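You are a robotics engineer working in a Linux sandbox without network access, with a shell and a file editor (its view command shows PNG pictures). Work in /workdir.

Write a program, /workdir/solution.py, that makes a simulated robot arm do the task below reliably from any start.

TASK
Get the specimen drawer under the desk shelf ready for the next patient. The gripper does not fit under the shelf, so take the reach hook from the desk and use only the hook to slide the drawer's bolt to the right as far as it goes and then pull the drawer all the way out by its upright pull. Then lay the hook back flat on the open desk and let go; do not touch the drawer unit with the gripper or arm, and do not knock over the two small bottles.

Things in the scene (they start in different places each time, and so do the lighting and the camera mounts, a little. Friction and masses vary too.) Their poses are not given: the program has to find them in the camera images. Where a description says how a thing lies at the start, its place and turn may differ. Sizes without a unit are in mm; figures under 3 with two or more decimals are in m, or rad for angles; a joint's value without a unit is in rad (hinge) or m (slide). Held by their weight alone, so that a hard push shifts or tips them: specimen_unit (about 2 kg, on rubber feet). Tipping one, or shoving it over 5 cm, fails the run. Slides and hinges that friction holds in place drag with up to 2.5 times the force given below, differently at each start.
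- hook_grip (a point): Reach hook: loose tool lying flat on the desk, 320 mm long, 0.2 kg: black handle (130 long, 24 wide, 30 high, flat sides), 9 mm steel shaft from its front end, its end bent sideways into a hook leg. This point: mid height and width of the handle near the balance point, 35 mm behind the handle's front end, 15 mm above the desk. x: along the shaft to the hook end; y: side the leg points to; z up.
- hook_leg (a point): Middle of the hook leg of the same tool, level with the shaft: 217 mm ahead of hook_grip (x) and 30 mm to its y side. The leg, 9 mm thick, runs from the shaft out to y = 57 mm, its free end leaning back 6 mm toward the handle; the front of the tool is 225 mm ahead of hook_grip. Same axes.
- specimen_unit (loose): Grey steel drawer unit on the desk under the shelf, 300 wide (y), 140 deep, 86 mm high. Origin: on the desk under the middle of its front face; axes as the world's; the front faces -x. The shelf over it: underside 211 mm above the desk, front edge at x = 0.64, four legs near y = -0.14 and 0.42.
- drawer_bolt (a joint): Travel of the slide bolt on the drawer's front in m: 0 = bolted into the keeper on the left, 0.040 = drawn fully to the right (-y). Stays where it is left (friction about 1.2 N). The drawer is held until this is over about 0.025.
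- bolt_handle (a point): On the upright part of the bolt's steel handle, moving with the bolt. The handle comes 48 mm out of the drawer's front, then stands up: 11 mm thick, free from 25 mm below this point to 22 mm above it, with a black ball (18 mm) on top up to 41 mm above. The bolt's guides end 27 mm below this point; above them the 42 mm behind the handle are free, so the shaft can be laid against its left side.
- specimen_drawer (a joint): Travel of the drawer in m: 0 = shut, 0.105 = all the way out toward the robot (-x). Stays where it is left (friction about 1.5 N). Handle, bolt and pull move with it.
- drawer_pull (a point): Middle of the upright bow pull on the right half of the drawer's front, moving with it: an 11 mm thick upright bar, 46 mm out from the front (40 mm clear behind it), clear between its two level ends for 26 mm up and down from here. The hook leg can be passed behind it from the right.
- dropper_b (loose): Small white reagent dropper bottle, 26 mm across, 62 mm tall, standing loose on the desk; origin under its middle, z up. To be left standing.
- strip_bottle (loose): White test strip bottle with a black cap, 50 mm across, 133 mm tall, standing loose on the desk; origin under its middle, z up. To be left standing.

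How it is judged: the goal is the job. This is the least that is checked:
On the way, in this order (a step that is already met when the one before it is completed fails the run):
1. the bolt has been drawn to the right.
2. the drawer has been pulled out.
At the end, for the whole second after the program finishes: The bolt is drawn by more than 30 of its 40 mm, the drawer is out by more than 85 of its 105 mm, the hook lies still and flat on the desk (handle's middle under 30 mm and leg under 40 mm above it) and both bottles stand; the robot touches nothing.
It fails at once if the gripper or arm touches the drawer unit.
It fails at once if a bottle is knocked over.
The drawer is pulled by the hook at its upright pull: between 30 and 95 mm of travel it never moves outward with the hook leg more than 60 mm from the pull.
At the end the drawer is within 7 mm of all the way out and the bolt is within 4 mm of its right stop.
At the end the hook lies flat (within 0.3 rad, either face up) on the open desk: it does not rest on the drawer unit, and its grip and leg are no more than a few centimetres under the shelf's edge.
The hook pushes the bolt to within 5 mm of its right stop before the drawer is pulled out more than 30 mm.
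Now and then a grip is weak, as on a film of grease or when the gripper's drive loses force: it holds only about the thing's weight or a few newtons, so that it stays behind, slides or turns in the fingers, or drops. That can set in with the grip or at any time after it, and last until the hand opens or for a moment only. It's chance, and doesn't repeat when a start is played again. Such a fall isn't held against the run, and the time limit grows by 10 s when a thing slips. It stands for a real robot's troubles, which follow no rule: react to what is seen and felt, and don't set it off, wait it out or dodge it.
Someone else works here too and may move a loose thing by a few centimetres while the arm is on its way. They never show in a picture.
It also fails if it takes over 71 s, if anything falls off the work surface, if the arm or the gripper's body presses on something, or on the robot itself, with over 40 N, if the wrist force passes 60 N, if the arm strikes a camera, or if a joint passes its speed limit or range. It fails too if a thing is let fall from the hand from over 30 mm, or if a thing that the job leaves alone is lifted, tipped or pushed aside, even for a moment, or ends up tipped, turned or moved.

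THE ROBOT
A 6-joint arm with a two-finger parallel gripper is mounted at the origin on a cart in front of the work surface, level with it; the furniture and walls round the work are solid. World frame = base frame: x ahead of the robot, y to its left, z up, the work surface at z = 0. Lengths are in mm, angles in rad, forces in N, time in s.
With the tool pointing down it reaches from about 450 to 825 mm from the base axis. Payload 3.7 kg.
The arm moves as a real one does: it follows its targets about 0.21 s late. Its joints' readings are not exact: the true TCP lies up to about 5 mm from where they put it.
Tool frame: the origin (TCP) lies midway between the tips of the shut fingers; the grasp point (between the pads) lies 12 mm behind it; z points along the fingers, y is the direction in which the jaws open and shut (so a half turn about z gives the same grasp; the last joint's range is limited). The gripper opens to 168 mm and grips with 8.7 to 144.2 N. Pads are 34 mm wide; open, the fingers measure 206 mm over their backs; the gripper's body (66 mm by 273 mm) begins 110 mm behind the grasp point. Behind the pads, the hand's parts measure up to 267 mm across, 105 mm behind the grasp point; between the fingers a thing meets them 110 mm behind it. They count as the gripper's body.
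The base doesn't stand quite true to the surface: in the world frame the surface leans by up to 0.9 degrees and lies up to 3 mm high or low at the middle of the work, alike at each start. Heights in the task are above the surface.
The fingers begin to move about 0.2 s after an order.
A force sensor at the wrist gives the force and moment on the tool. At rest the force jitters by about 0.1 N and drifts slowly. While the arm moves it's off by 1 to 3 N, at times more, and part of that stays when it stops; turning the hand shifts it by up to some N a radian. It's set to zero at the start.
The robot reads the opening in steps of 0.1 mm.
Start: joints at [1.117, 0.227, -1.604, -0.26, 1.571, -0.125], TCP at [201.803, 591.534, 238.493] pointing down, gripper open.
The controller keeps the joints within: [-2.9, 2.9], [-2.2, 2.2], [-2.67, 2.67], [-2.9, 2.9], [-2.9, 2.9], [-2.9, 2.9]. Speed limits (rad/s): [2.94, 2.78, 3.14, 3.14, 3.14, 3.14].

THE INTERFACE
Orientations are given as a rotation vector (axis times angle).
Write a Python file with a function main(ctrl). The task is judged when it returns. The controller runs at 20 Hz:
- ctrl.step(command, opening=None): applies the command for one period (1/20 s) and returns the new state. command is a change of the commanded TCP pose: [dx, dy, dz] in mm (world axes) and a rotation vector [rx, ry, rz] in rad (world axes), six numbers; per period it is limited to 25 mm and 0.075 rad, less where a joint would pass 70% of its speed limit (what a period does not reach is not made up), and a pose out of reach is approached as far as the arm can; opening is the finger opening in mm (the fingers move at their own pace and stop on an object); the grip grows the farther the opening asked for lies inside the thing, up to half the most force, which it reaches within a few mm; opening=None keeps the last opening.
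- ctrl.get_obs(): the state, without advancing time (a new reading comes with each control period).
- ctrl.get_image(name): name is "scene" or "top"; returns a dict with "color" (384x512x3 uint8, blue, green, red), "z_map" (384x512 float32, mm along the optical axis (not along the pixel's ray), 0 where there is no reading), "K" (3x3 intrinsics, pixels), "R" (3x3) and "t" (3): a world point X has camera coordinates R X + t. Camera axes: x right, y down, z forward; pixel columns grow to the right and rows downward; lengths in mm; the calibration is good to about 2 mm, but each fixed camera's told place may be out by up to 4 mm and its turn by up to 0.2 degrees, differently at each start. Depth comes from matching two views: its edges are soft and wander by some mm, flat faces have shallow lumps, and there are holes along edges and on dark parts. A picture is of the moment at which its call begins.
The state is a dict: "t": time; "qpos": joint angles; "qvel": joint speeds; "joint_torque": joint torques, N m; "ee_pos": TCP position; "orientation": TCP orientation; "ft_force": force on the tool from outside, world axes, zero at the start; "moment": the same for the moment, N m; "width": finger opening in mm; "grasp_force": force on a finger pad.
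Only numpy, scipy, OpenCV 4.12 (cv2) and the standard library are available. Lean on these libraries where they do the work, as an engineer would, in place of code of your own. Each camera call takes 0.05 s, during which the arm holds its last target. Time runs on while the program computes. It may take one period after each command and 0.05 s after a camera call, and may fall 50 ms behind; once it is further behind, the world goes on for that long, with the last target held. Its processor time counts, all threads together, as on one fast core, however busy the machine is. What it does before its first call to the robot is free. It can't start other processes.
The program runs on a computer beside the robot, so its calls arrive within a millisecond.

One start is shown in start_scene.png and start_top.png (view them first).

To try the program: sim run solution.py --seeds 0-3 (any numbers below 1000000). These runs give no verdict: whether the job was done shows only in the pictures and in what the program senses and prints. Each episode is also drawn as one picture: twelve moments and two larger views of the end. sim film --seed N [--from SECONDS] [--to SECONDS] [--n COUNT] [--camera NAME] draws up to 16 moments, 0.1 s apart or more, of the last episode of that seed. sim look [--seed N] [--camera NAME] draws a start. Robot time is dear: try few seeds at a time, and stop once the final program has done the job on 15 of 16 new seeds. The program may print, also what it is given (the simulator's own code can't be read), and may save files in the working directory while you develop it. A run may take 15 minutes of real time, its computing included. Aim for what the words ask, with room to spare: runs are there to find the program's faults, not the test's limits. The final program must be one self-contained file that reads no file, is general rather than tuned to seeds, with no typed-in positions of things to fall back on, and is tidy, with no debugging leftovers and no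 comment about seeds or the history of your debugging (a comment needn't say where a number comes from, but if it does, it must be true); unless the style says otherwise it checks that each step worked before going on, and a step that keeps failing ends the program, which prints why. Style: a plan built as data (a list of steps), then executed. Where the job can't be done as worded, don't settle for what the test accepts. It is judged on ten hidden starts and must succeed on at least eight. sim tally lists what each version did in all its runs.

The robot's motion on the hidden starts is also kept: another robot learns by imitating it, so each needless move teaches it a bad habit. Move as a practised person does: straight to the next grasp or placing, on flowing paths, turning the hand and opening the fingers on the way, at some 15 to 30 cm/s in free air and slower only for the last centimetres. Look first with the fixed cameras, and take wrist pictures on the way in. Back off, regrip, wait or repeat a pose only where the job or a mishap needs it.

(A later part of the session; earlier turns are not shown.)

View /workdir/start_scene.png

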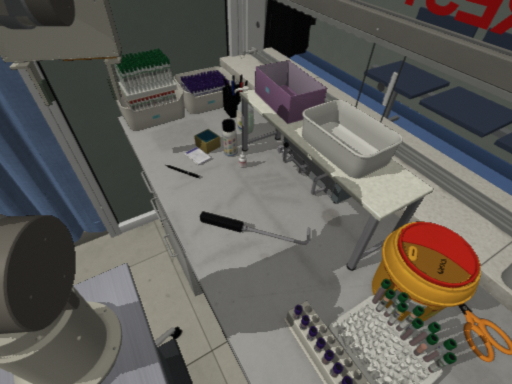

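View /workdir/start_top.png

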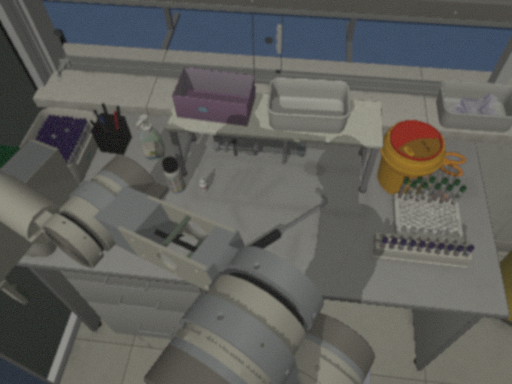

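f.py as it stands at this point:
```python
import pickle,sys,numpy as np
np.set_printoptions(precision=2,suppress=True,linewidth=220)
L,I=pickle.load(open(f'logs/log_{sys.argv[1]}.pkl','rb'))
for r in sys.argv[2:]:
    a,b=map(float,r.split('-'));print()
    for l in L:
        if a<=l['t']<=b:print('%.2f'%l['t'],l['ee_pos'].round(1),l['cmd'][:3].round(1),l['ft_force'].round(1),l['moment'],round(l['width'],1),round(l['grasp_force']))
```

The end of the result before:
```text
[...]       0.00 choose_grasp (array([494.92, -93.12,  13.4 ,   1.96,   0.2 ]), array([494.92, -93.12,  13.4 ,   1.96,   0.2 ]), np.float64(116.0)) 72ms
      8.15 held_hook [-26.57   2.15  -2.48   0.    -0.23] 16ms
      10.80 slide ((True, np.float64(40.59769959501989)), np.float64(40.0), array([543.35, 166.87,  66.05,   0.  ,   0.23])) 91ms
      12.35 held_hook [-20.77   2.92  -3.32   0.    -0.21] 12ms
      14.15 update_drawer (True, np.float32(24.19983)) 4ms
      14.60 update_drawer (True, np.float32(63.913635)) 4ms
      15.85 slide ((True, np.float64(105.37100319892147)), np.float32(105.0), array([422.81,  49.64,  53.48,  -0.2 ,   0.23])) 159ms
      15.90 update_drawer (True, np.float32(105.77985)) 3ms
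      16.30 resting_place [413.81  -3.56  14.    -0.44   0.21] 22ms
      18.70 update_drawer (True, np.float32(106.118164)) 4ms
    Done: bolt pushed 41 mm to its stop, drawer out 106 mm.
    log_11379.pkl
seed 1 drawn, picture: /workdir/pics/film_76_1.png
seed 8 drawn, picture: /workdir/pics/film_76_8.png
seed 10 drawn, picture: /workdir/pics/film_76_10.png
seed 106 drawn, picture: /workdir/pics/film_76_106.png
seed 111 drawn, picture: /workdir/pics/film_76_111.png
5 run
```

```bash
cd /workdir; python3 f.py 7242 13.5-14.4 21.2-23 | cut -c1-100
```

```text

13.53 [416.8 106.7  64.6] [-2.5 -0.   0. ] [ 2.9 -0.5 -1.3] [-0.13 -0.85  0.02] 23.8 72
13.57 [413.8 106.7  64.5] [-1.8 -0.   0. ] [ 2.5 -0.6 -1.4] [-0.11 -0.91  0.03] 23.8 72
13.62 [410.8 106.7  64.3] [-1.2 -0.   0. ] [ 1.8 -0.1 -1.7] [-0.13 -0.92  0.02] 23.8 72
13.68 [408.1 106.6  64.2] [-0.7 -0.   0. ] [ 1.4 -0.1 -1.7] [-0.13 -0.84  0.02] 23.8 72
13.72 [405.9 106.6  64.1] [-0.7 -0.   0. ] [ 1.2 -0.1 -1.4] [-0.13 -0.81  0.02] 23.8 72
13.78 [404.2 106.7  64.2] [-0.7 -0.   0. ] [ 2.  -0.4 -1.1] [-0.12 -0.79  0.01] 23.8 72
13.82 [402.9 106.7  64.2] [-0.7 -0.   0. ] [ 2.4  0.  -1.9] [-0.12 -0.8   0.03] 23.8 72
13.88 [401.8 106.6  64.2] [-0.7 -0.   0. ] [ 2.3 -0.4 -2. ] [-0.12 -0.84  0.02] 23.8 72
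13.93 [400.8 106.6  64.1] [-0.7 -0.   0. ] [ 2.5  0.  -1.2] [-0.11 -0.91  0.03] 23.8 72
13.97 [400.  106.6  64. ] [-0.7 -0.   0. ] [ 2.2 -0.3 -1.2] [-0.11 -0.91  0.01] 23.8 72
14.03 [399.1 106.6  64. ] [-0.7 -0.   0. ] [ 2.2 -0.4 -1.2] [-0.12 -0.9   0.01] 23.8 72
14.07 [398.4 106.6  63.9] [-0.7 -0.   0. ] [ 2.2 -0.4 -1.2] [-0.12 -0.9   0.03] 23.8 72
14.12 [397.7 106.6  64. ] [-0.7 -0.   0. ] [ 2.7 -0.6 -1.4] [-0.12 -0.88  0.03] 23.8 72
14.18 [397.  106.6  64. ] [-0.7 -0.   0. ] [ 2.1 -0.3 -1.6] [-0.11 -0.85  0.03] 23.8 72
14.22 [396.3 106.6  64.1] [-0.7 -0.   0. ] [ 2.1 -0.8 -1.9] [-0.11 -0.84  0.03] 23.8 72
14.28 [395.5 106.6  64.1] [-0.7 -0.   0. ] [ 2.4 -0.8 -1.8] [-0.11 -0.84  0.03] 23.8 72
14.32 [394.7 106.6  64.1] [ 0.6 -0.4 -0. ] [ 2.6 -0.3 -1.7] [-0.11 -0.85  0.03] 23.8 72
14.38 [394.1 106.6  64.1] [ 0.7 -1.4 -0. ] [ 1.9  0.  -1.7] [-0.1  -0.76  0.04] 23.8 72

21.23 [413.2 104.   64.3] [-1. -0.  0.] [ 1.1  0.3 -1.5] [-0.05 -0.42 -0.01] 23.8 72
21.27 [412.2 104.7  64.2] [-1. -0.  0.] [ 1.  -0.2 -1.6] [-0.08 -0.4   0.01] 23.8 72
21.32 [411.  105.   64.2] [-1. -0.  0.] [ 0.7 -0.3 -1.9] [-0.11 -0.38  0.01] 23.8 72
21.38 [409.9 105.2  64.2] [-1. -0.  0.] [ 0.6 -0.4 -1.6] [-0.11 -0.36  0.01] 23.8 72
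21.43 [408.9 105.3  64.3] [-1. -0.  0.] [ 0.7 -0.2 -1.7] [-0.12 -0.37  0.  ] 23.8 72
21.48 [407.9 105.3  64.4] [-1. -0.  0.] [ 0.7 -0.5 -1.7] [-0.12 -0.37  0.  ] 23.8 72
21.52 [406.8 105.4  64.4] [-1. -0.  0.] [ 0.7 -0.3 -1.2] [-0.13 -0.38  0.  ] 23.8 72
21.57 [405.8 105.5  64.4] [-1. -0.  0.] [ 0.6 -0.2 -1.7] [-0.12 -0.38  0.  ] 23.8 72
21.62 [404.7 105.6  64.4] [-1. -0.  0.] [ 0.5 -0.1 -1.5] [-0.12 -0.38 -0.  ] 23.8 72
21.68 [403.6 105.7  64.4] [-1. -0.  0.] [ 0.5 -0.5 -1.4] [-0.14 -0.35  0.01] 23.8 72
21.73 [402.6 105.7  64.4] [-1. -0.  0.] [ 0.6 -0.2 -1.4] [-0.12 -0.36  0.01] 23.8 72
21.77 [401.5 105.8  64.4] [-1. -0.  0.] [ 0.5 -0.2 -1.6] [-0.12 -0.38  0.01] 23.8 72
21.82 [400.5 105.8  64.4] [-1. -0.  0.] [ 0.6  0.  -2. ] [-0.11 -0.43 -0.01] 23.8 72
21.88 [399.6 105.8  64.5] [-1. -0.  0.] [ 1.9 -0.6 -1.8] [-0.18 -0.76 -0.01] 23.8 72
21.93 [398.8 105.9  64.7] [-1. -0.  0.] [ 6.   0.2 -2.7] [ 0.02 -1.84  0.14] 23.8 72
21.98 [398.  105.9  64.9] [-1. -0.  0.] [ 5.9  0.2 -2.3] [ 0.03 -1.92  0.13] 23.8 72
22.02 [397.1 106.   65. ] [-1. -0.  0.] [ 6.  -0.  -2.2] [ 0.02 -1.96  0.11] 23.8 72
22.07 [396.1 106.   65.1] [-0.9 -0.   0. ] [ 6.   0.1 -2.2] [ 0.04 -1.95  0.14] 23.8 72
22.12 [395.1 106.   65.1] [-0.9 -0.   0. ] [ 5.6  0.1 -2.5] [ 0.03 -1.92  0.11] 23.8 72
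22.18 [394.2 106.   65.2] [-0.8 -0.   0. ] [ 5.8 -0.  -2. ] [ 0.   -1.93  0.13] 23.8 72
22.23 [393.3 106.   65.2] [-0.7 -0.   0. ] [ 6.   0.3 -1.8] [ 0.04 -1.9   0.12] 23.8 72
22.27 [392.5 106.   65.3] [-0.6 -0.   0. ] [ 6.1 -0.5 -2.1] [-0.01 -1.96  0.13] 23.8 72
22.32 [391.6 106.   65.3] [-0.4 -0.   0. ] [ 6.1  0.1 -2.2] [ 0.03 -1.92  0.12] 23.8 72
22.38 [390.8 106.   65.3] [-0.3 -0.   0. ] [ 6.2  0.  -2. ] [ 0.02 -1.89  0.11] 23.8 72
22.43 [390.1 106.   65.4] [-0.2 -0.   0. ] [ 6.3 -0.3 -2.1] [-0.04 -1.9   0.09] 23.8 72
22.48 [389.6 106.   65.4] [-0.1 -0.   0. ] [ 5.9 -0.2 -2.2] [-0.04 -1.92  0.09] 23.8 72
22.52 [389.1 106.   65.4] [-0. -0.  0.] [ 5.8 -0.1 -2.2] [-0.02 -1.92  0.09] 23.8 72
22.57 [388.8 106.   65.4] [0. 0. 0.] [ 5.9  0.  -2.5] [ 0.03 -1.9   0.13] 23.8 72
22.62 [388.5 106.   65.4] [0. 0. 0.] [ 6.  -0.1 -2.2] [-0.05 -1.9   0.07] 23.8 72
22.68 [388.4 106.   65.4] [0. 0. 0.] [ 6.   0.1 -2.1] [ 0.02 -1.92  0.11] 23.8 72
22.73 [388.3 106.   65.4] [0. 0. 0.] [ 6.1  0.2 -2.1] [ 0.06 -1.96  0.13] 23.8 72
22.77 [388.2 106.   65.4] [0. 0. 0.] [ 6.1  0.2 -2.1] [ 0.06 -1.96  0.13] 23.8 72
22.82 [388.2 106.   65.4] [0. 0. 0.] [ 6.3  0.2 -2. ] [ 0.07 -1.97  0.13] 23.8 72
22.88 [388.1 106.   65.3] [0. 0. 0.] [ 6.2  0.2 -2.1] [ 0.05 -1.95  0.13] 23.8 72
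22.93 [388.1 106.   65.3] [0. 0. 0.] [ 6.2  0.3 -2. ] [ 0.05 -1.96  0.13] 23.8 72
22.98 [388.1 106.   65.3] [0. 0. 0.] [ 6.3  0.2 -2.2] [ 0.06 -1.98  0.13] 23.8 72
```

```bash
cd /workdir && cat -n solution.py | sed -n 1,560p
```

```bash
cd /workdir && cat -n solution.py | sed -n 560,1120p
```

```bash
cd /workdir && cat ed.py inj.py dev.py; sim tally | tail -40
```

```text
     1	"""Unbolt and open the specimen drawer with the reach hook, then lay the hook down.
     2	
     3	Lengths are in mm, angles in rad. Everything is worked out in the desk frame: the world frame
     4	levelled so that the desk is z = 0. A pose is [x, y, z, yaw, pitch]; positive pitch is nose down.
     5	The hand's pose is that of its TCP, with z up the fingers and the jaws opening along y.
     6	"""
     7	from collections import Counter, deque, namedtuple
     8	from itertools import product
     9	
    10	import cv2
    11	import numpy as np
    12	from scipy.ndimage import gaussian_filter1d, uniform_filter1d
    13	from scipy.optimize import least_squares
    14	from scipy.spatial.transform import Rotation
    15	
    16	cv2.setNumThreads(1)
    17	
    18	# Hook, in its own frame (origin at hook_grip).
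    19	HANDLE_MID, HANDLE_HALF = np.array([-30., 0, 0]), np.array([65., 12, 15])
    20	ROD = np.array([[35., 0, 0], [207, 0, 0], [219.5, 12, 0], [214, 55, 0]])     # its centre line
    21	ROD_BEND, ROD_END = np.array([220., 0, 0]), ROD[-1]      # where shaft and leg would meet; the tip
    22	ROD_RADIUS = 4.5
    23	ROD_BLEND = 0.16                     # share of the way to the desk by which the thin rod reads too deep
    24	LEG = np.array([217., 30, 0])
    25	BALANCE = -20.                       # x of the centre of mass, measured with the wrist sensor
    26	
    27	# Drawer unit and shelf.
    28	BOLT_TRAVEL, DRAWER_TRAVEL = 40., 105.
    29	BOLT_DRAG, DRAWER_DRAG = 3., 3.75    # the most friction there can be, N
    30	BOLT_OUT, PULL_OUT = 48., 46.        # the two upright bars stand this far out from the front
    31	BAR_RADIUS = 5.5
    32	BALL_ABOVE = 32.                     # middle of the ball above bolt_handle
    33	SHELF_X, SHELF_Z = 640., 211.
    34	UNDER_SHELF = (SHELF_X + BOLT_OUT, np.inf), (-110., 390.)    # x and y ranges, between its legs
    35	
    36	# Hand and arm.
    37	MAX_OPENING, OPEN_WIDTH, GRIP_OPENING = 166., 64., 12.
    38	EASED_SQUEEZE = 0.15                 # opening inside the handle for a light grip
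    39	PAD_HALF = 17.
    40	JAW_SPEED = 150.
    41	FIRM_GRIP = 25.                      # N on a pad
    42	BODY_HALF, BODY_Z = (33., 137.), (117., 262.)
    43	SHOULDER_Z, WRIST_ASIDE, WRIST_LINK, WRIST_ABOVE_TCP = 310., 78., 230., 313.
    44	MIN_SPAN = 155.                      # shoulder to fourth joint, with the elbow folded
    45	MAX_HAND_TURN = 2.8                  # of the last joint
    46	TIPS_BELOW_GRIP = 5.                 # fingertips below the middle of the handle
    47	
    48	# Motion.
    49	PERIOD = 0.05
    50	FAST, BRISK, NEAR, SLOW, CREEP = 250., 160., 100., 50., 14.      # mm/s
    51	TURN_LEVER = 200.                    # a turn of 1 rad takes as long as this many mm
    52	BLEND_PERIODS = 7
    53	BUMP_FORCE = 14.
    54	MARGIN, SHELF_MARGIN = 20., 13.
    55	WORK_PITCH = 0.1                     # keeps the fingers above the dropper and the wrist in reach
    56	PULL_YAW = -0.2                      # keeps the hand out of the camera's view of the pull
    57	MAX_TRIES = 4
    58	
    59	
    60	class Failure(Exception):
    61	    """A step did not work and may be tried again."""
    62	
    63	
    64	class Slip(Failure):
    65	    """The hook moved in the fingers or left them."""
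    66	
    67	
    68	class HookOnItsSide(Exception):
    69	    """The hook has fallen so that it cannot be taken up ready for use."""
    70	
    71	
    72	class HookAstray(Failure):
    73	    """The hook was let go, but does not lie flat on the open desk."""
    74	
    75	
    76	class DrawerShort(Failure):
    77	    """The hook was let go, but the drawer is not all the way out."""
    78	
    79	
    80	# ---------------------------------------------------------------- geometry
    81	
    82	def rotation(pose):
    83	    """Rotation matrix of a pose, or of each in an array of poses."""
    84	    return Rotation.from_euler("ZY", np.asarray(pose)[..., 3:5]).as_matrix()
    85	
    86	
    87	def place(pose, points):
    88	    """Points given in the frame of a pose (or of each of several), in the desk frame."""
    89	    pose = np.asarray(pose)
    90	    return np.atleast_2d(points) @ np.swapaxes(rotation(pose), -1, -2) + pose[..., None, :3]
    91	
    92	
    93	def local(pose, points):
    94	    return (points - pose[:3]) @ rotation(pose)
    95	
    96	
    97	def shifted(pose, x=0., y=0., z=0.):
    98	    return pose + np.array([x, y, z, 0, 0])
    99	
   100	
   101	def wrap(angle):
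   102	    return (angle + np.pi) % (2 * np.pi) - np.pi
   103	
   104	
   105	def held_pose(hand, grip):
   106	    """Pose of the hook, from the hand's pose and the hook's pose (or poses) in the hand."""
   107	    grip = np.asarray(grip)
   108	    return np.concatenate([grip[..., :3] @ rotation(hand).T + hand[:3],
   109	                           grip[..., 3:] + hand[3:]], axis=-1)
   110	
   111	
   112	def grip_of(hand, hook):
   113	    """Pose of the hook in the hand; the flat pads keep it in line with the hand."""
   114	    return np.r_[local(hand, hook[:3]), 0, hook[4] - hand[4]]
   115	
   116	
   117	def travel(a, b):
   118	    """Length of a move, turns included."""
   119	    return np.linalg.norm((b - a) * [1, 1, 1, TURN_LEVER, TURN_LEVER], axis=-1)
   120	
   121	
   122	def in_reach(hands, least_span=MIN_SPAN + 8):
   123	    """Whether the elbow and the last joint stay within their ranges at each pose."""
   124	    axes = rotation(hands)
   125	    wrist = hands[:, :3] + WRIST_ABOVE_TCP * axes[:, :, 2]
   126	    base = np.arctan2(wrist[:, 1], wrist[:, 0]) - np.arcsin(WRIST_ASIDE / np.hypot(*wrist[:, :2].T))
   127	    side = np.c_[-np.sin(base), np.cos(base), np.zeros_like(base)]
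   128	    link = np.cross(side, axes[:, :, 2])
   129	    link /= np.linalg.norm(link, axis=1, keepdims=True)
   130	    span = np.linalg.norm(wrist - WRIST_ASIDE * side - WRIST_LINK * link - [0, 0, SHOULDER_Z], axis=1)
   131	    return (span > least_span) & ((link * axes[:, :, 0]).sum(axis=1) > np.cos(MAX_HAND_TURN))
   132	
   133	
   134	def handle_distance(points):
   135	    """Signed distance from points in the hook's frame to the handle's surface."""
   136	    out = abs(points - HANDLE_MID) - HANDLE_HALF
   137	    return np.linalg.norm(np.maximum(out, 0), axis=1) + np.minimum(out.max(axis=1), 0)
   138	
   139	
   140	def rod_offset(points):
   141	    """Vectors from the rod's centre line to points in the hook's frame."""
   142	    spans = np.diff(ROD, axis=0)
   143	    offsets = points[:, None] - ROD[:-1]
   144	    offsets -= np.clip((offsets * spans).sum(-1) / (spans ** 2).sum(-1), 0, 1)[..., None] * spans
   145	    return offsets[np.arange(len(points)), (offsets ** 2).sum(-1).argmin(axis=1)]
   146	
   147	
   148	def on_hook(pose, points, within):
   149	    """Which points lie within a distance of the handle, and which of the rod's centre line."""
   150	    points = local(pose, points)
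   151	    handle, rod = np.zeros((2, len(points)), bool)
   152	    near = (abs(points - [65, 22, 0]) < np.array([160, 35, 15]) + within).all(axis=1)
   153	    handle[near] = handle_distance(points[near]) < within
   154	    rod[near] = np.linalg.norm(rod_offset(points[near]), axis=1) < within
   155	    return handle, rod & ~handle
   156	
   157	
   158	# Bodies as spheres (x, y, z, radius), for clearance checks.
   159	HOOK_BALLS = np.vstack([np.linspace([-85, 0, 0, 15], [25, 0, 0, 15], 7),
   160	                        np.linspace([45, 0, 0, 5], [220, 0, 0, 5], 14),
   161	                        np.linspace([219, 14, 0, 5], [214, 55, 0, 5], 4)])
   162	BODY_EDGES = np.array([*product((-BODY_HALF[0], BODY_HALF[0]), (-BODY_HALF[1], BODY_HALF[1]),
   163	                                np.linspace(*BODY_Z, 9), [0])])
   164	BODY_UNDERSIDE = np.array([*product((-BODY_HALF[0], 0, BODY_HALF[0]),
   165	                                    np.linspace(-BODY_HALF[1], BODY_HALF[1], 11), BODY_Z[:1], [0])])
   166	
   167	
   168	def finger_balls(opening):
   169	    return np.array([*product((-8, 8), (-opening / 2 - 9, opening / 2 + 9), (10, 35, 60, 90), [11])])
   170	
   171	
   172	def hand_balls(opening):
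   173	    return np.vstack([BODY_EDGES, BODY_UNDERSIDE, finger_balls(opening)])
   174	
   175	
   176	def held_balls(grip):
   177	    hook = np.c_[place(grip, HOOK_BALLS[:, :3]), HOOK_BALLS[:, 3]]
   178	    return np.vstack([hand_balls(2 * HANDLE_HALF[1]), hook])
   179	
   180	
   181	# ---------------------------------------------------------------- perception
   182	
   183	# Points on the hook's upper side, for comparing a pose with a depth image.
   184	HOOK_MARKS = np.vstack([np.linspace([-92, -9, 15], [30, -9, 15], 6),
   185	                        np.linspace([-92, 9, 15], [30, 9, 15], 6),
   186	                        np.linspace([55, 0, 3], [205, 0, 3], 11),
   187	                        np.linspace([219, 12, 3], [214, 50, 3], 6)])
   188	
   189	Unit = namedtuple("Unit", "front bolt pull")     # x of the drawer's front, bolt_handle, drawer_pull
   190	
   191	
   192	class Desk:
   193	    """The desk's plane as one picture shows it: desk point = level @ world point + offset."""
   194	
   195	    def __init__(self, image):
   196	        points = unproject(image, image["R"].T, -image["R"].T @ image["t"])[::3, ::3].reshape(-1, 3)
   197	        x, y, z = points.T
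   198	        self.edge = np.percentile(x[(x > 220) & (abs(y) < 200) & (abs(z) < 12)], 1)
   199	        points = points[(x > 330) & (x < SHELF_X + 80) & (abs(y - 140) < 300) & (abs(z) < 20)]
   200	        inliers = np.ones(len(points), bool)
   201	        design = np.c_[points[:, :2], np.ones(len(points))]
   202	        for limit in (8, 5, 4, 4):
   203	            plane = np.linalg.lstsq(design[inliers], points[inliers, 2], rcond=None)[0]
   204	            inliers = abs(design @ plane - points[:, 2]) < limit
   205	        self.level = Rotation.align_vectors([0, 0, 1], [-plane[0], -plane[1], 1])[0].as_matrix()
   206	        middle = points[inliers].mean(axis=0)
   207	        self.offset = np.r_[middle[:2], 0] - self.level @ middle
   208	        # The desk is within 3 mm of the robot's z = 0; the rest of what is seen is camera error.
   209	        self.camera_error = middle[2] - np.clip(middle[2] / 2, -3, 3)
   210	
   211	
   212	def unproject(image, turn, eye):
   213	    """Each pixel's point, for a camera at `eye` whose axes are the columns of `turn`."""
   214	    depth, K = image["z_map"], image["K"]
   215	    u = ((np.arange(depth.shape[1]) - K[0, 2]) / K[0, 0]).astype(np.float32)
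   216	    v = ((np.arange(depth.shape[0]) - K[1, 2]) / K[1, 1]).astype(np.float32)
   217	    return cv2.transform(cv2.merge([depth * u, depth * v[:, None], depth]), np.c_[turn, eye])
   218	
   219	
   220	class View:
   221	    """One picture in the desk frame, with the hand's pose at that moment."""
   222	
   223	    def __init__(self, image, desk, hand):
   224	        self.hand, self.K = hand, image["K"]
   225	        self.turn = desk.level @ image["R"].T
   226	        self.eye = desk.offset - self.turn @ image["t"]
   227	        self.grey = cv2.cvtColor(image["color"], cv2.COLOR_BGR2GRAY)
   228	        self.cloud = unproject(image, self.turn, self.eye)
   229	        kernel = np.ones((3, 3), np.uint8)
   230	        valid = image["z_map"] > 0
   231	        depth = np.where(valid, image["z_map"], np.float32(1e4))
   232	        self.nearest = cv2.erode(depth, kernel)
   233	        self.mask = valid & (cv2.inRange(self.cloud, (250, -350, -15), (850, 750, 200)) > 0)
   234	        index = np.flatnonzero(self.mask)
   235	        points = self.cloud.reshape(-1, 3)[index]
   236	        in_hand = local(hand, points)
   237	        on_hand = (abs(in_hand[:, 0]) < np.where(in_hand[:, 2] > 90, 60, 30)) & \
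   238	                  (abs(in_hand[:, 1]) < 160) & (in_hand[:, 2] > -20)
   239	        hidden = np.zeros(depth.shape, np.uint8)
   240	        hidden.ravel()[index[on_hand]] = 1
   241	        index, self.points = index[~on_hand], points[~on_hand]
   242	        # Soft depth edges smear points between a thing and what lies behind it.
   243	        self.crisp = (depth - self.nearest).ravel()[index] < 6
   244	        self.smooth = (cv2.dilate(depth, kernel) - self.nearest).ravel()[index] < 30
   245	        self.nearest[cv2.dilate(hidden, kernel) > 0] = 0
   246	
   247	    def project(self, points):
   248	        """Pixel columns, rows and depths of points."""
   249	        camera = (points - self.eye) @ self.turn
   250	        depth = camera[..., 2]
   251	        return (camera[..., 0] / depth * self.K[0, 0] + self.K[0, 2],
   252	                camera[..., 1] / depth * self.K[1, 1] + self.K[1, 2], depth)
   253	
   254	    def onto_plane(self, points, x):
   255	        """Points slid along their lines of sight to the upright plane at x."""
   256	        return self.eye + (points - self.eye) * (x - self.eye[0]) / (points[:, :1] - self.eye[0])
   257	
   258	    def hook_evidence(self, poses):
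   259	        """For each pose: the shares of the hook that the picture confirms and contradicts,
   260	        and a score for the match."""
   261	        marks = place(poses, HOOK_MARKS)
   262	        u, v, depth = self.project(marks)
   263	        to_desk = depth * marks[..., 2] / (self.eye[2] - marks[..., 2])
   264	        blend = ROD_BLEND * to_desk * (HOOK_MARKS[:, 0] > ROD[0, 0])
   265	        rows, columns = self.nearest.shape
   266	        gap = self.nearest[np.clip(v + .5, 0, rows - 1).astype(int),
   267	                           np.clip(u + .5, 0, columns - 1).astype(int)] - depth - blend
   268	        gap[marks[..., 2] < 12] = 100
   269	        confirmed, contradicted = abs(gap) < 14, (gap >= np.maximum(14, 10 + blend)) & (gap < 5e3)
   270	        score = np.maximum(1 - (gap / 16) ** 2, 0) - contradicted
   271	        return confirmed.mean(axis=-1), contradicted.mean(axis=-1), score.mean(axis=-1)
   272	
   273	    def fit_hook(self, guesses, least_seen, expected=None, firmness=(.05, .05, .05, 20, 20)):
   274	        """Refine the best of the guessed poses; None if too little of the hook is seen there."""
   275	        score = self.hook_evidence(guesses)[2]
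   276	        if expected is not None:
   277	            score -= travel(guesses, expected) / 1000
   278	        pose = start = guesses[np.argmax(score)]
   279	        points = self.points[self.crisp & (self.points[:, 2] > 10)]
   280	        points = points[np.logical_or(*on_hook(pose, points, 40))]
   281	        sight = points - self.eye
   282	        sight /= np.linalg.norm(sight, axis=1, keepdims=True)
   283	        too_deep = ROD_BLEND / (1 - ROD_BLEND) * points[:, 2:] / -sight[:, 2:]
   284	        centres = points + sight * (ROD_RADIUS - too_deep)
   285	        for gate in (14, 9):
   286	            handle = points[on_hook(pose, points, gate)[0]][::4]
   287	            rod = centres[on_hook(pose, centres, gate)[1]]
< truncated lines 288-294 >
...ffset(inside[len(handle):]).ravel(), (p - start) * firmness]
   295	
   296	            pose = least_squares(misfit, pose, loss="soft_l1", f_scale=4,
   297	                                 x_scale=[1, 1, 1, .01, .01], max_nfev=5, ftol=3e-3).x
   298	        confirmed, contradicted, _ = self.hook_evidence(pose)
   299	        return pose if confirmed > least_seen and contradicted < .22 else None
   300	
   301	    def track_hook(self, pose, least_seen):
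   302	        """The hook, lying at or within a few centimetres of where it was."""
   303	        shifts = np.arange(-49, 50, 7)
   304	        offsets = grid(shifts, shifts, [0], np.arange(-.3, .31, .05), [0])
   305	        return self.fit_hook(pose + offsets, least_seen, pose)
   306	
   307	    def find_hook(self):
   308	        """The hook, wherever it lies: dark, handle-sized blobs are tried both ways round."""
   309	        height = self.cloud[..., 2]
   310	        desk_grey = np.percentile(self.grey[self.mask & (abs(height) < 5)], 75)
   311	        dark = self.mask & (height > 17) & (height < 75) & (self.grey < .42 * desk_grey)
   312	        count, labels, stats, _ = cv2.connectedComponentsWithStats(dark.astype(np.uint8))
   313	        offsets = grid(np.arange(6, 55, 8), (-6, 0, 6), [0], np.arange(-.15, .16, .03),
   314	                       np.arange(-.2, .01, .05))
   315	        guesses = []
   316	        for label in range(1, count):
   317	            if stats[label, cv2.CC_STAT_AREA] < 60:
   318	                continue
   319	            blob = self.cloud[labels == label]
   320	            middle, sides, angle = cv2.minAreaRect(blob[:, :2].copy())
   321	            if not (70 < max(sides) < 165 and min(sides) < 55):
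   322	                continue
   323	            axis = np.radians(angle) + (np.pi / 2 if sides[1] > sides[0] else 0)
   324	            z = np.percentile(blob[:, 2], 80) - HANDLE_HALF[2]
   325	            guesses += [held_pose(np.r_[middle, z, wrap(yaw), 0], offsets) for yaw in (axis, axis + np.pi)]
   326	        return self.fit_hook(np.vstack(guesses), .55) if guesses else None
   327	
   328	    def held_hook(self, grip):
   329	        """The hook's pose in the hand, looked for near `grip` first and then along the pads."""
   330	        nearby = grid(np.arange(-18, 19, 6), (-5, 0, 5), (-5, 0, 5), [0], np.arange(-.12, .13, .03))
   331	        anywhere = grid(np.arange(-56, 91, 7), (-4, 4), (-16, -8, 0, 8), [0], np.arange(-.6, .61, .04))
   332	        expected = held_pose(self.hand, grip)
   333	        for offsets, least_seen in ((nearby, .15), (anywhere, .25)):
   334	            hook = self.fit_hook(held_pose(self.hand, grip + offsets), least_seen, expected,
   335	                                 firmness=(.1, .1, .5, 2000, 20))
   336	            if hook is not None:
   337	                return grip_of(self.hand, hook)
   338	        return None
   339	
   340	    def unit_points(self, x_range, y_range):
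   341	        """Raised points in a region, without those smeared along the shelf's edge."""
   342	        low, high = np.transpose([x_range, y_range, (8, 125)])
   343	        points = self.points[((self.points > low) & (self.points < high)).all(axis=1)]
   344	        return points[self.onto_plane(points, SHELF_X)[:, 2] < SHELF_Z - 6]
   345	
   346	    def drawer_front(self, x_range, y_range):
   347	        """x of the drawer's front: the depth at which most upright surface is seen."""
   348	        x, _, z = self.unit_points(x_range, y_range).T
   349	        x = x[(z > 14) & (z < 75)]
   350	        if len(x) < 40:
   351	            return None
   352	        x = x[abs(x - peaks(x, 2.5)[0]) < 6]
   353	        return np.median(x) if len(x) >= 30 else None
   354	
   355	    def find_unit(self, x_range, y_range):
   356	        """The drawer's front and the two bars before it; None unless all are seen."""
   357	        front = self.drawer_front(x_range, y_range)
   358	        if front is None:
   359	            return None
   360	        points = self.unit_points((front - 60, front - 32), y_range)
   361	        bars = self.onto_plane(points, front - PULL_OUT)
   362	        low = bars[bars[:, 2] < 65, 1]
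   363	        spots = peaks(low, 4)[:4] if len(low) else []
   364	        pairs = [sorted((a, b)) for i, b in enumerate(spots) for a in spots[:i] if 95 < abs(a - b) < 190]
   365	        if not pairs:
   366	            return None
   367	        pull_y, bolt_y = pairs[0]
   368	        pull = bars[abs(bars[:, 1] - pull_y) < 8]
   369	        ball = self.darkest(front - BOLT_OUT, bolt_y)
   370	        if ball is None or len(pull) < 15:
   371	            return None
   372	        pull_z = np.percentile(pull[:, 2], [3, 97]).mean()
   373	        return Unit(front, ball - [0, 0, BALL_ABOVE], np.array([front - PULL_OUT, pull_y, pull_z]))
   374	
   375	    def darkest(self, x, y):
   376	        """The black ball on the upright at (x, y), found in the picture rectified to that plane."""
   377	        ys, zs = np.meshgrid(y + np.arange(-24., 25), np.arange(70., 130))
   378	        u, v, _ = self.project(np.stack([np.full_like(ys, x), ys, zs], axis=-1))
   379	        patch = cv2.remap(self.grey.astype(np.float32), u.astype(np.float32), v.astype(np.float32),
   380	                          cv2.INTER_LINEAR)
   381	        patch = cv2.GaussianBlur(patch, (0, 0), 3)
   382	        low, usual = patch.min(), np.percentile(patch, 30)
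   383	        if low > .8 * usual:
   384	            return None
   385	        weight = np.maximum(low + .35 * (usual - low) - patch, 0)
   386	        return np.array([x, np.average(ys, weights=weight), np.average(zs, weights=weight)])
   387	
   388	
   389	def grid(*axes):
   390	    return np.stack(np.meshgrid(*axes), axis=-1).reshape(-1, len(axes)).astype(float)
   391	
   392	
   393	def peaks(values, blur):
   394	    """The places where values crowd together, the densest first."""
   395	    edges = np.arange(values.min() - 10, values.max() + 11)
   396	    density = gaussian_filter1d(np.histogram(values, edges)[0].astype(float), blur)
   397	    top = np.flatnonzero((density[1:-1] > density[:-2]) & (density[1:-1] >= density[2:])) + 1
   398	    return edges[top[np.argsort(-density[top])]] + .5
   399	
   400	
   401	class Obstacles:
   402	    """A height map of what stands on the desk; cells hidden in a picture keep their height."""
   403	    CORNER, CELL, SHAPE, LAYER = np.array([250., -350.]), 5., (121, 221), 10.
   404	
   405	    def __init__(self):
   406	        self.height = np.zeros(self.SHAPE, np.float32)
   407	        self.field = None
   408	
   409	    def cells(self, points):
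   410	        cell = np.rint((points[..., :2] - self.CORNER) / self.CELL).astype(int)
   411	        return np.clip(cell[..., 0], 0, self.SHAPE[0] - 1), np.clip(cell[..., 1], 0, self.SHAPE[1] - 1)
   412	
   413	    def update(self, view, hook):
   414	        points = view.points[view.smooth]
   415	        raised = np.flatnonzero(points[:, 2] > 7)
   416	        points = np.delete(points, raised[np.logical_or(*on_hook(hook, points[raised], 26))], axis=0)
   417	        seen = self.tallest(points)
   418	        # A thing's far side is out of sight: carry its height on into the unseen cells behind it.
   419	        tall = points[points[:, 2] > 25]
   420	        sight = (tall - view.eye) * [1, 1, 0]
   421	        sight /= np.linalg.norm(sight, axis=1, keepdims=True)
   422	        behind = self.tallest(np.vstack([tall + depth * sight for depth in (6, 12, 18)]))
   423	        self.height = np.where(np.isfinite(seen), seen, np.maximum(behind, self.height))
   424	        self.field = None
   425	
   426	    def tallest(self, points):
   427	        heights = np.full(self.SHAPE, -np.inf, np.float32)
   428	        np.maximum.at(heights, self.cells(points), points[:, 2].astype(np.float32))
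   429	        return heights
   430	
   431	    def distance_field(self):
   432	        """Distance to the nearest thing at each height. Narrow tops go unseen, so all get a layer more."""
   433	        if self.field is None:
   434	            layers = []
   435	            for level in np.arange(23, -1, -1) * self.LAYER:
   436	                free = (self.height < max(level - self.LAYER, 11)).astype(np.uint8)
   437	                layers.append(np.minimum(cv2.distanceTransform(free, cv2.DIST_L2, 5), 40) * self.CELL)
   438	            flat = np.array(layers[::-1]) ** 2
   439	            squared = flat.copy()
   440	            for rise in range(1, 6):
   441	                np.minimum(squared[rise:], flat[:-rise] + (rise * self.LAYER) ** 2, out=squared[rise:])
   442	            self.field = np.sqrt(squared)
   443	        return self.field
   444	
   445	    def slack(self, poses, balls):
   446	        """For each pose, by how much the balls keep more than the margins from things and shelf."""
   447	        points, radius = place(poses, balls[:, :3]), balls[:, 3]
   448	        field = self.distance_field()
   449	        layer = np.clip(np.rint(points[..., 2] / self.LAYER), 0, len(field) - 1).astype(int)
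   450	        to_things = field[(layer, *self.cells(points))] - radius
   451	        ahead, below = SHELF_X - points[..., 0], SHELF_Z - points[..., 2]
   452	        to_shelf = np.maximum(ahead, below) - radius
   453	        return np.minimum(to_things - MARGIN, to_shelf - SHELF_MARGIN).min(axis=-1)
   454	
   455	    def route(self, start, goal, balls):
   456	        """The shortest clear way from start to goal: straight, or through one pose between."""
   457	        wanted = min(0, self.slack(np.array([start, goal]), balls).min() - 2)
   458	        detours = grid((0, -15, -40, -80), (0, -40, -90, 50), (0, 30, 60, 100), (0, -.3, .3), [0])
   459	        vias = (start + goal) / 2 + detours * [1, 1, 1, (goal - start)[3], 1]
   460	        best, best_slack = None, -np.inf
   461	        for via in vias[np.argsort(travel(start, vias) + travel(vias, goal))]:
   462	            poses = np.vstack([np.linspace(start, via, 16), np.linspace(via, goal, 16)[1:]])
   463	            poses[1:-1] = uniform_filter1d(poses, 3, axis=0)[1:-1]
   464	            slack = self.slack(poses, balls).min() if in_reach(poses[6:-6]).all() else -np.inf
   465	            if slack >= wanted:
   466	                return [via, goal]
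   467	            if slack > best_slack:
   468	                best, best_slack = via, slack
   469	        if best_slack < wanted - 8:
   470	            raise Failure("there is no clear way for the hand")
   471	        return [best, goal]
   472	
   473	
   474	# ---------------------------------------------------------------- motion
   475	
   476	class Arm:
   477	    """Leads the hand along waypoints. The target is a running mean of the latest goals,
   478	    which rounds the corners and lets one move flow into the next."""
   479	    FLIP = np.diag([1., -1, -1])
   480	
   481	    def __init__(self, ctrl, desk):
   482	        self.ctrl = ctrl
   483	        self.level, self.offset = desk.level, desk.offset + [0, 0, desk.camera_error]
   484	        self.obs = ctrl.get_obs()
   485	        self.recent = deque([self.obs], maxlen=40)
   486	        self.sent = self.obs["ee_pos"], Rotation.from_rotvec(self.obs["orientation"])
   487	        self.opening = None
   488	        self.holding = False         # the hook is between the fingers
   489	        self.firm = False            # and has not slipped since it was gripped
   490	        self.hold(self.pose())
   491	
   492	    def pose(self):
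   493	        turn = self.level @ Rotation.from_rotvec(self.obs["orientation"]).as_matrix() @ self.FLIP
   494	        return np.r_[self.level @ self.obs["ee_pos"] + self.offset,
   495	                     Rotation.from_matrix(turn).as_euler("ZYX")[:2]]
   496	
   497	    def latest(self, key, count):
   498	        return np.array([obs[key] for obs in list(self.recent)[-count:]])
   499	
   500	    def hold(self, pose):
   501	        """Give up the rest of the move and hold this pose."""
   502	        self.goal = self.target = pose
   503	        self.trail = deque([pose] * BLEND_PERIODS, maxlen=BLEND_PERIODS)
   504	
   505	    def tick(self):
   506	        """One control period toward the goal."""
   507	        self.trail.append(self.goal)
   508	        self.target = np.mean(self.trail, axis=0)
   509	        position, turn = self.sent
   510	        wanted = Rotation.from_matrix(self.level.T @ rotation(self.target) @ self.FLIP)
   511	        move = self.level.T @ (self.target[:3] - self.offset) - position
   512	        spin = (wanted * turn.inv()).as_rotvec()
   513	        move *= 20 / max(20, np.linalg.norm(move))
   514	        spin *= .07 / max(.07, np.linalg.norm(spin))
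   515	        self.sent = position + move, Rotation.from_rotvec(spin) * turn
   516	        self.obs = self.ctrl.step(np.r_[move, spin], self.opening)
   517	        self.recent.append(self.obs)
   518	        self.watch_grip()
   519	
   520	    def watch_grip(self):
   521	        excess = self.obs["width"] - 2 * HANDLE_HALF[1]
   522	        if self.holding and excess < -4:
   523	            self.holding = self.firm = False
   524	            raise Slip("the hook left the fingers")
   525	        if self.firm and (excess > 4 or self.latest("grasp_force", 5).max() < FIRM_GRIP):
   526	            raise Slip("the grip gave way")
   527	
   528	    def watch_force(self):
   529	        push = self.obs["ft_force"] - np.median(self.latest("ft_force", 40), axis=0)
   530	        if np.linalg.norm(push) > BUMP_FORCE:
   531	            self.hold(shifted(self.pose(), *(4 * push / np.linalg.norm(push))))
   532	            self.wait(8)
   533	            raise Failure("bumped into something")
   534	
   535	    def wait(self, periods):
   536	        for _ in range(periods):
   537	            self.tick()
   538	
   539	    def advance(self, until):
   540	        self.tick()
   541	        if until and until():
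   542	            return True
   543	        self.watch_force()
   544	        return False
   545	
   546	    def follow(self, path, until=None):
   547	        """Follow (pose, speed) waypoints without stopping at the end; True if `until` cut in."""
   548	        if path and not in_reach(np.array([pose for pose, _ in path]), MIN_SPAN).all():
   549	            raise Failure("the move leads out of the arm's reach")
   550	        spare = 0.
   551	        for pose, speed in path:
   552	            start = self.goal
   553	            duration, elapsed = travel(start, pose) / speed, PERIOD - spare
   554	            while elapsed < duration:
   555	                self.goal = start + (pose - start) * elapsed / duration
   556	                if self.advance(until):
   557	                    return True
   558	                elapsed += PERIOD
   559	            self.goal, spare = pose, duration - (elapsed - PERIOD)
   560	        return False
```

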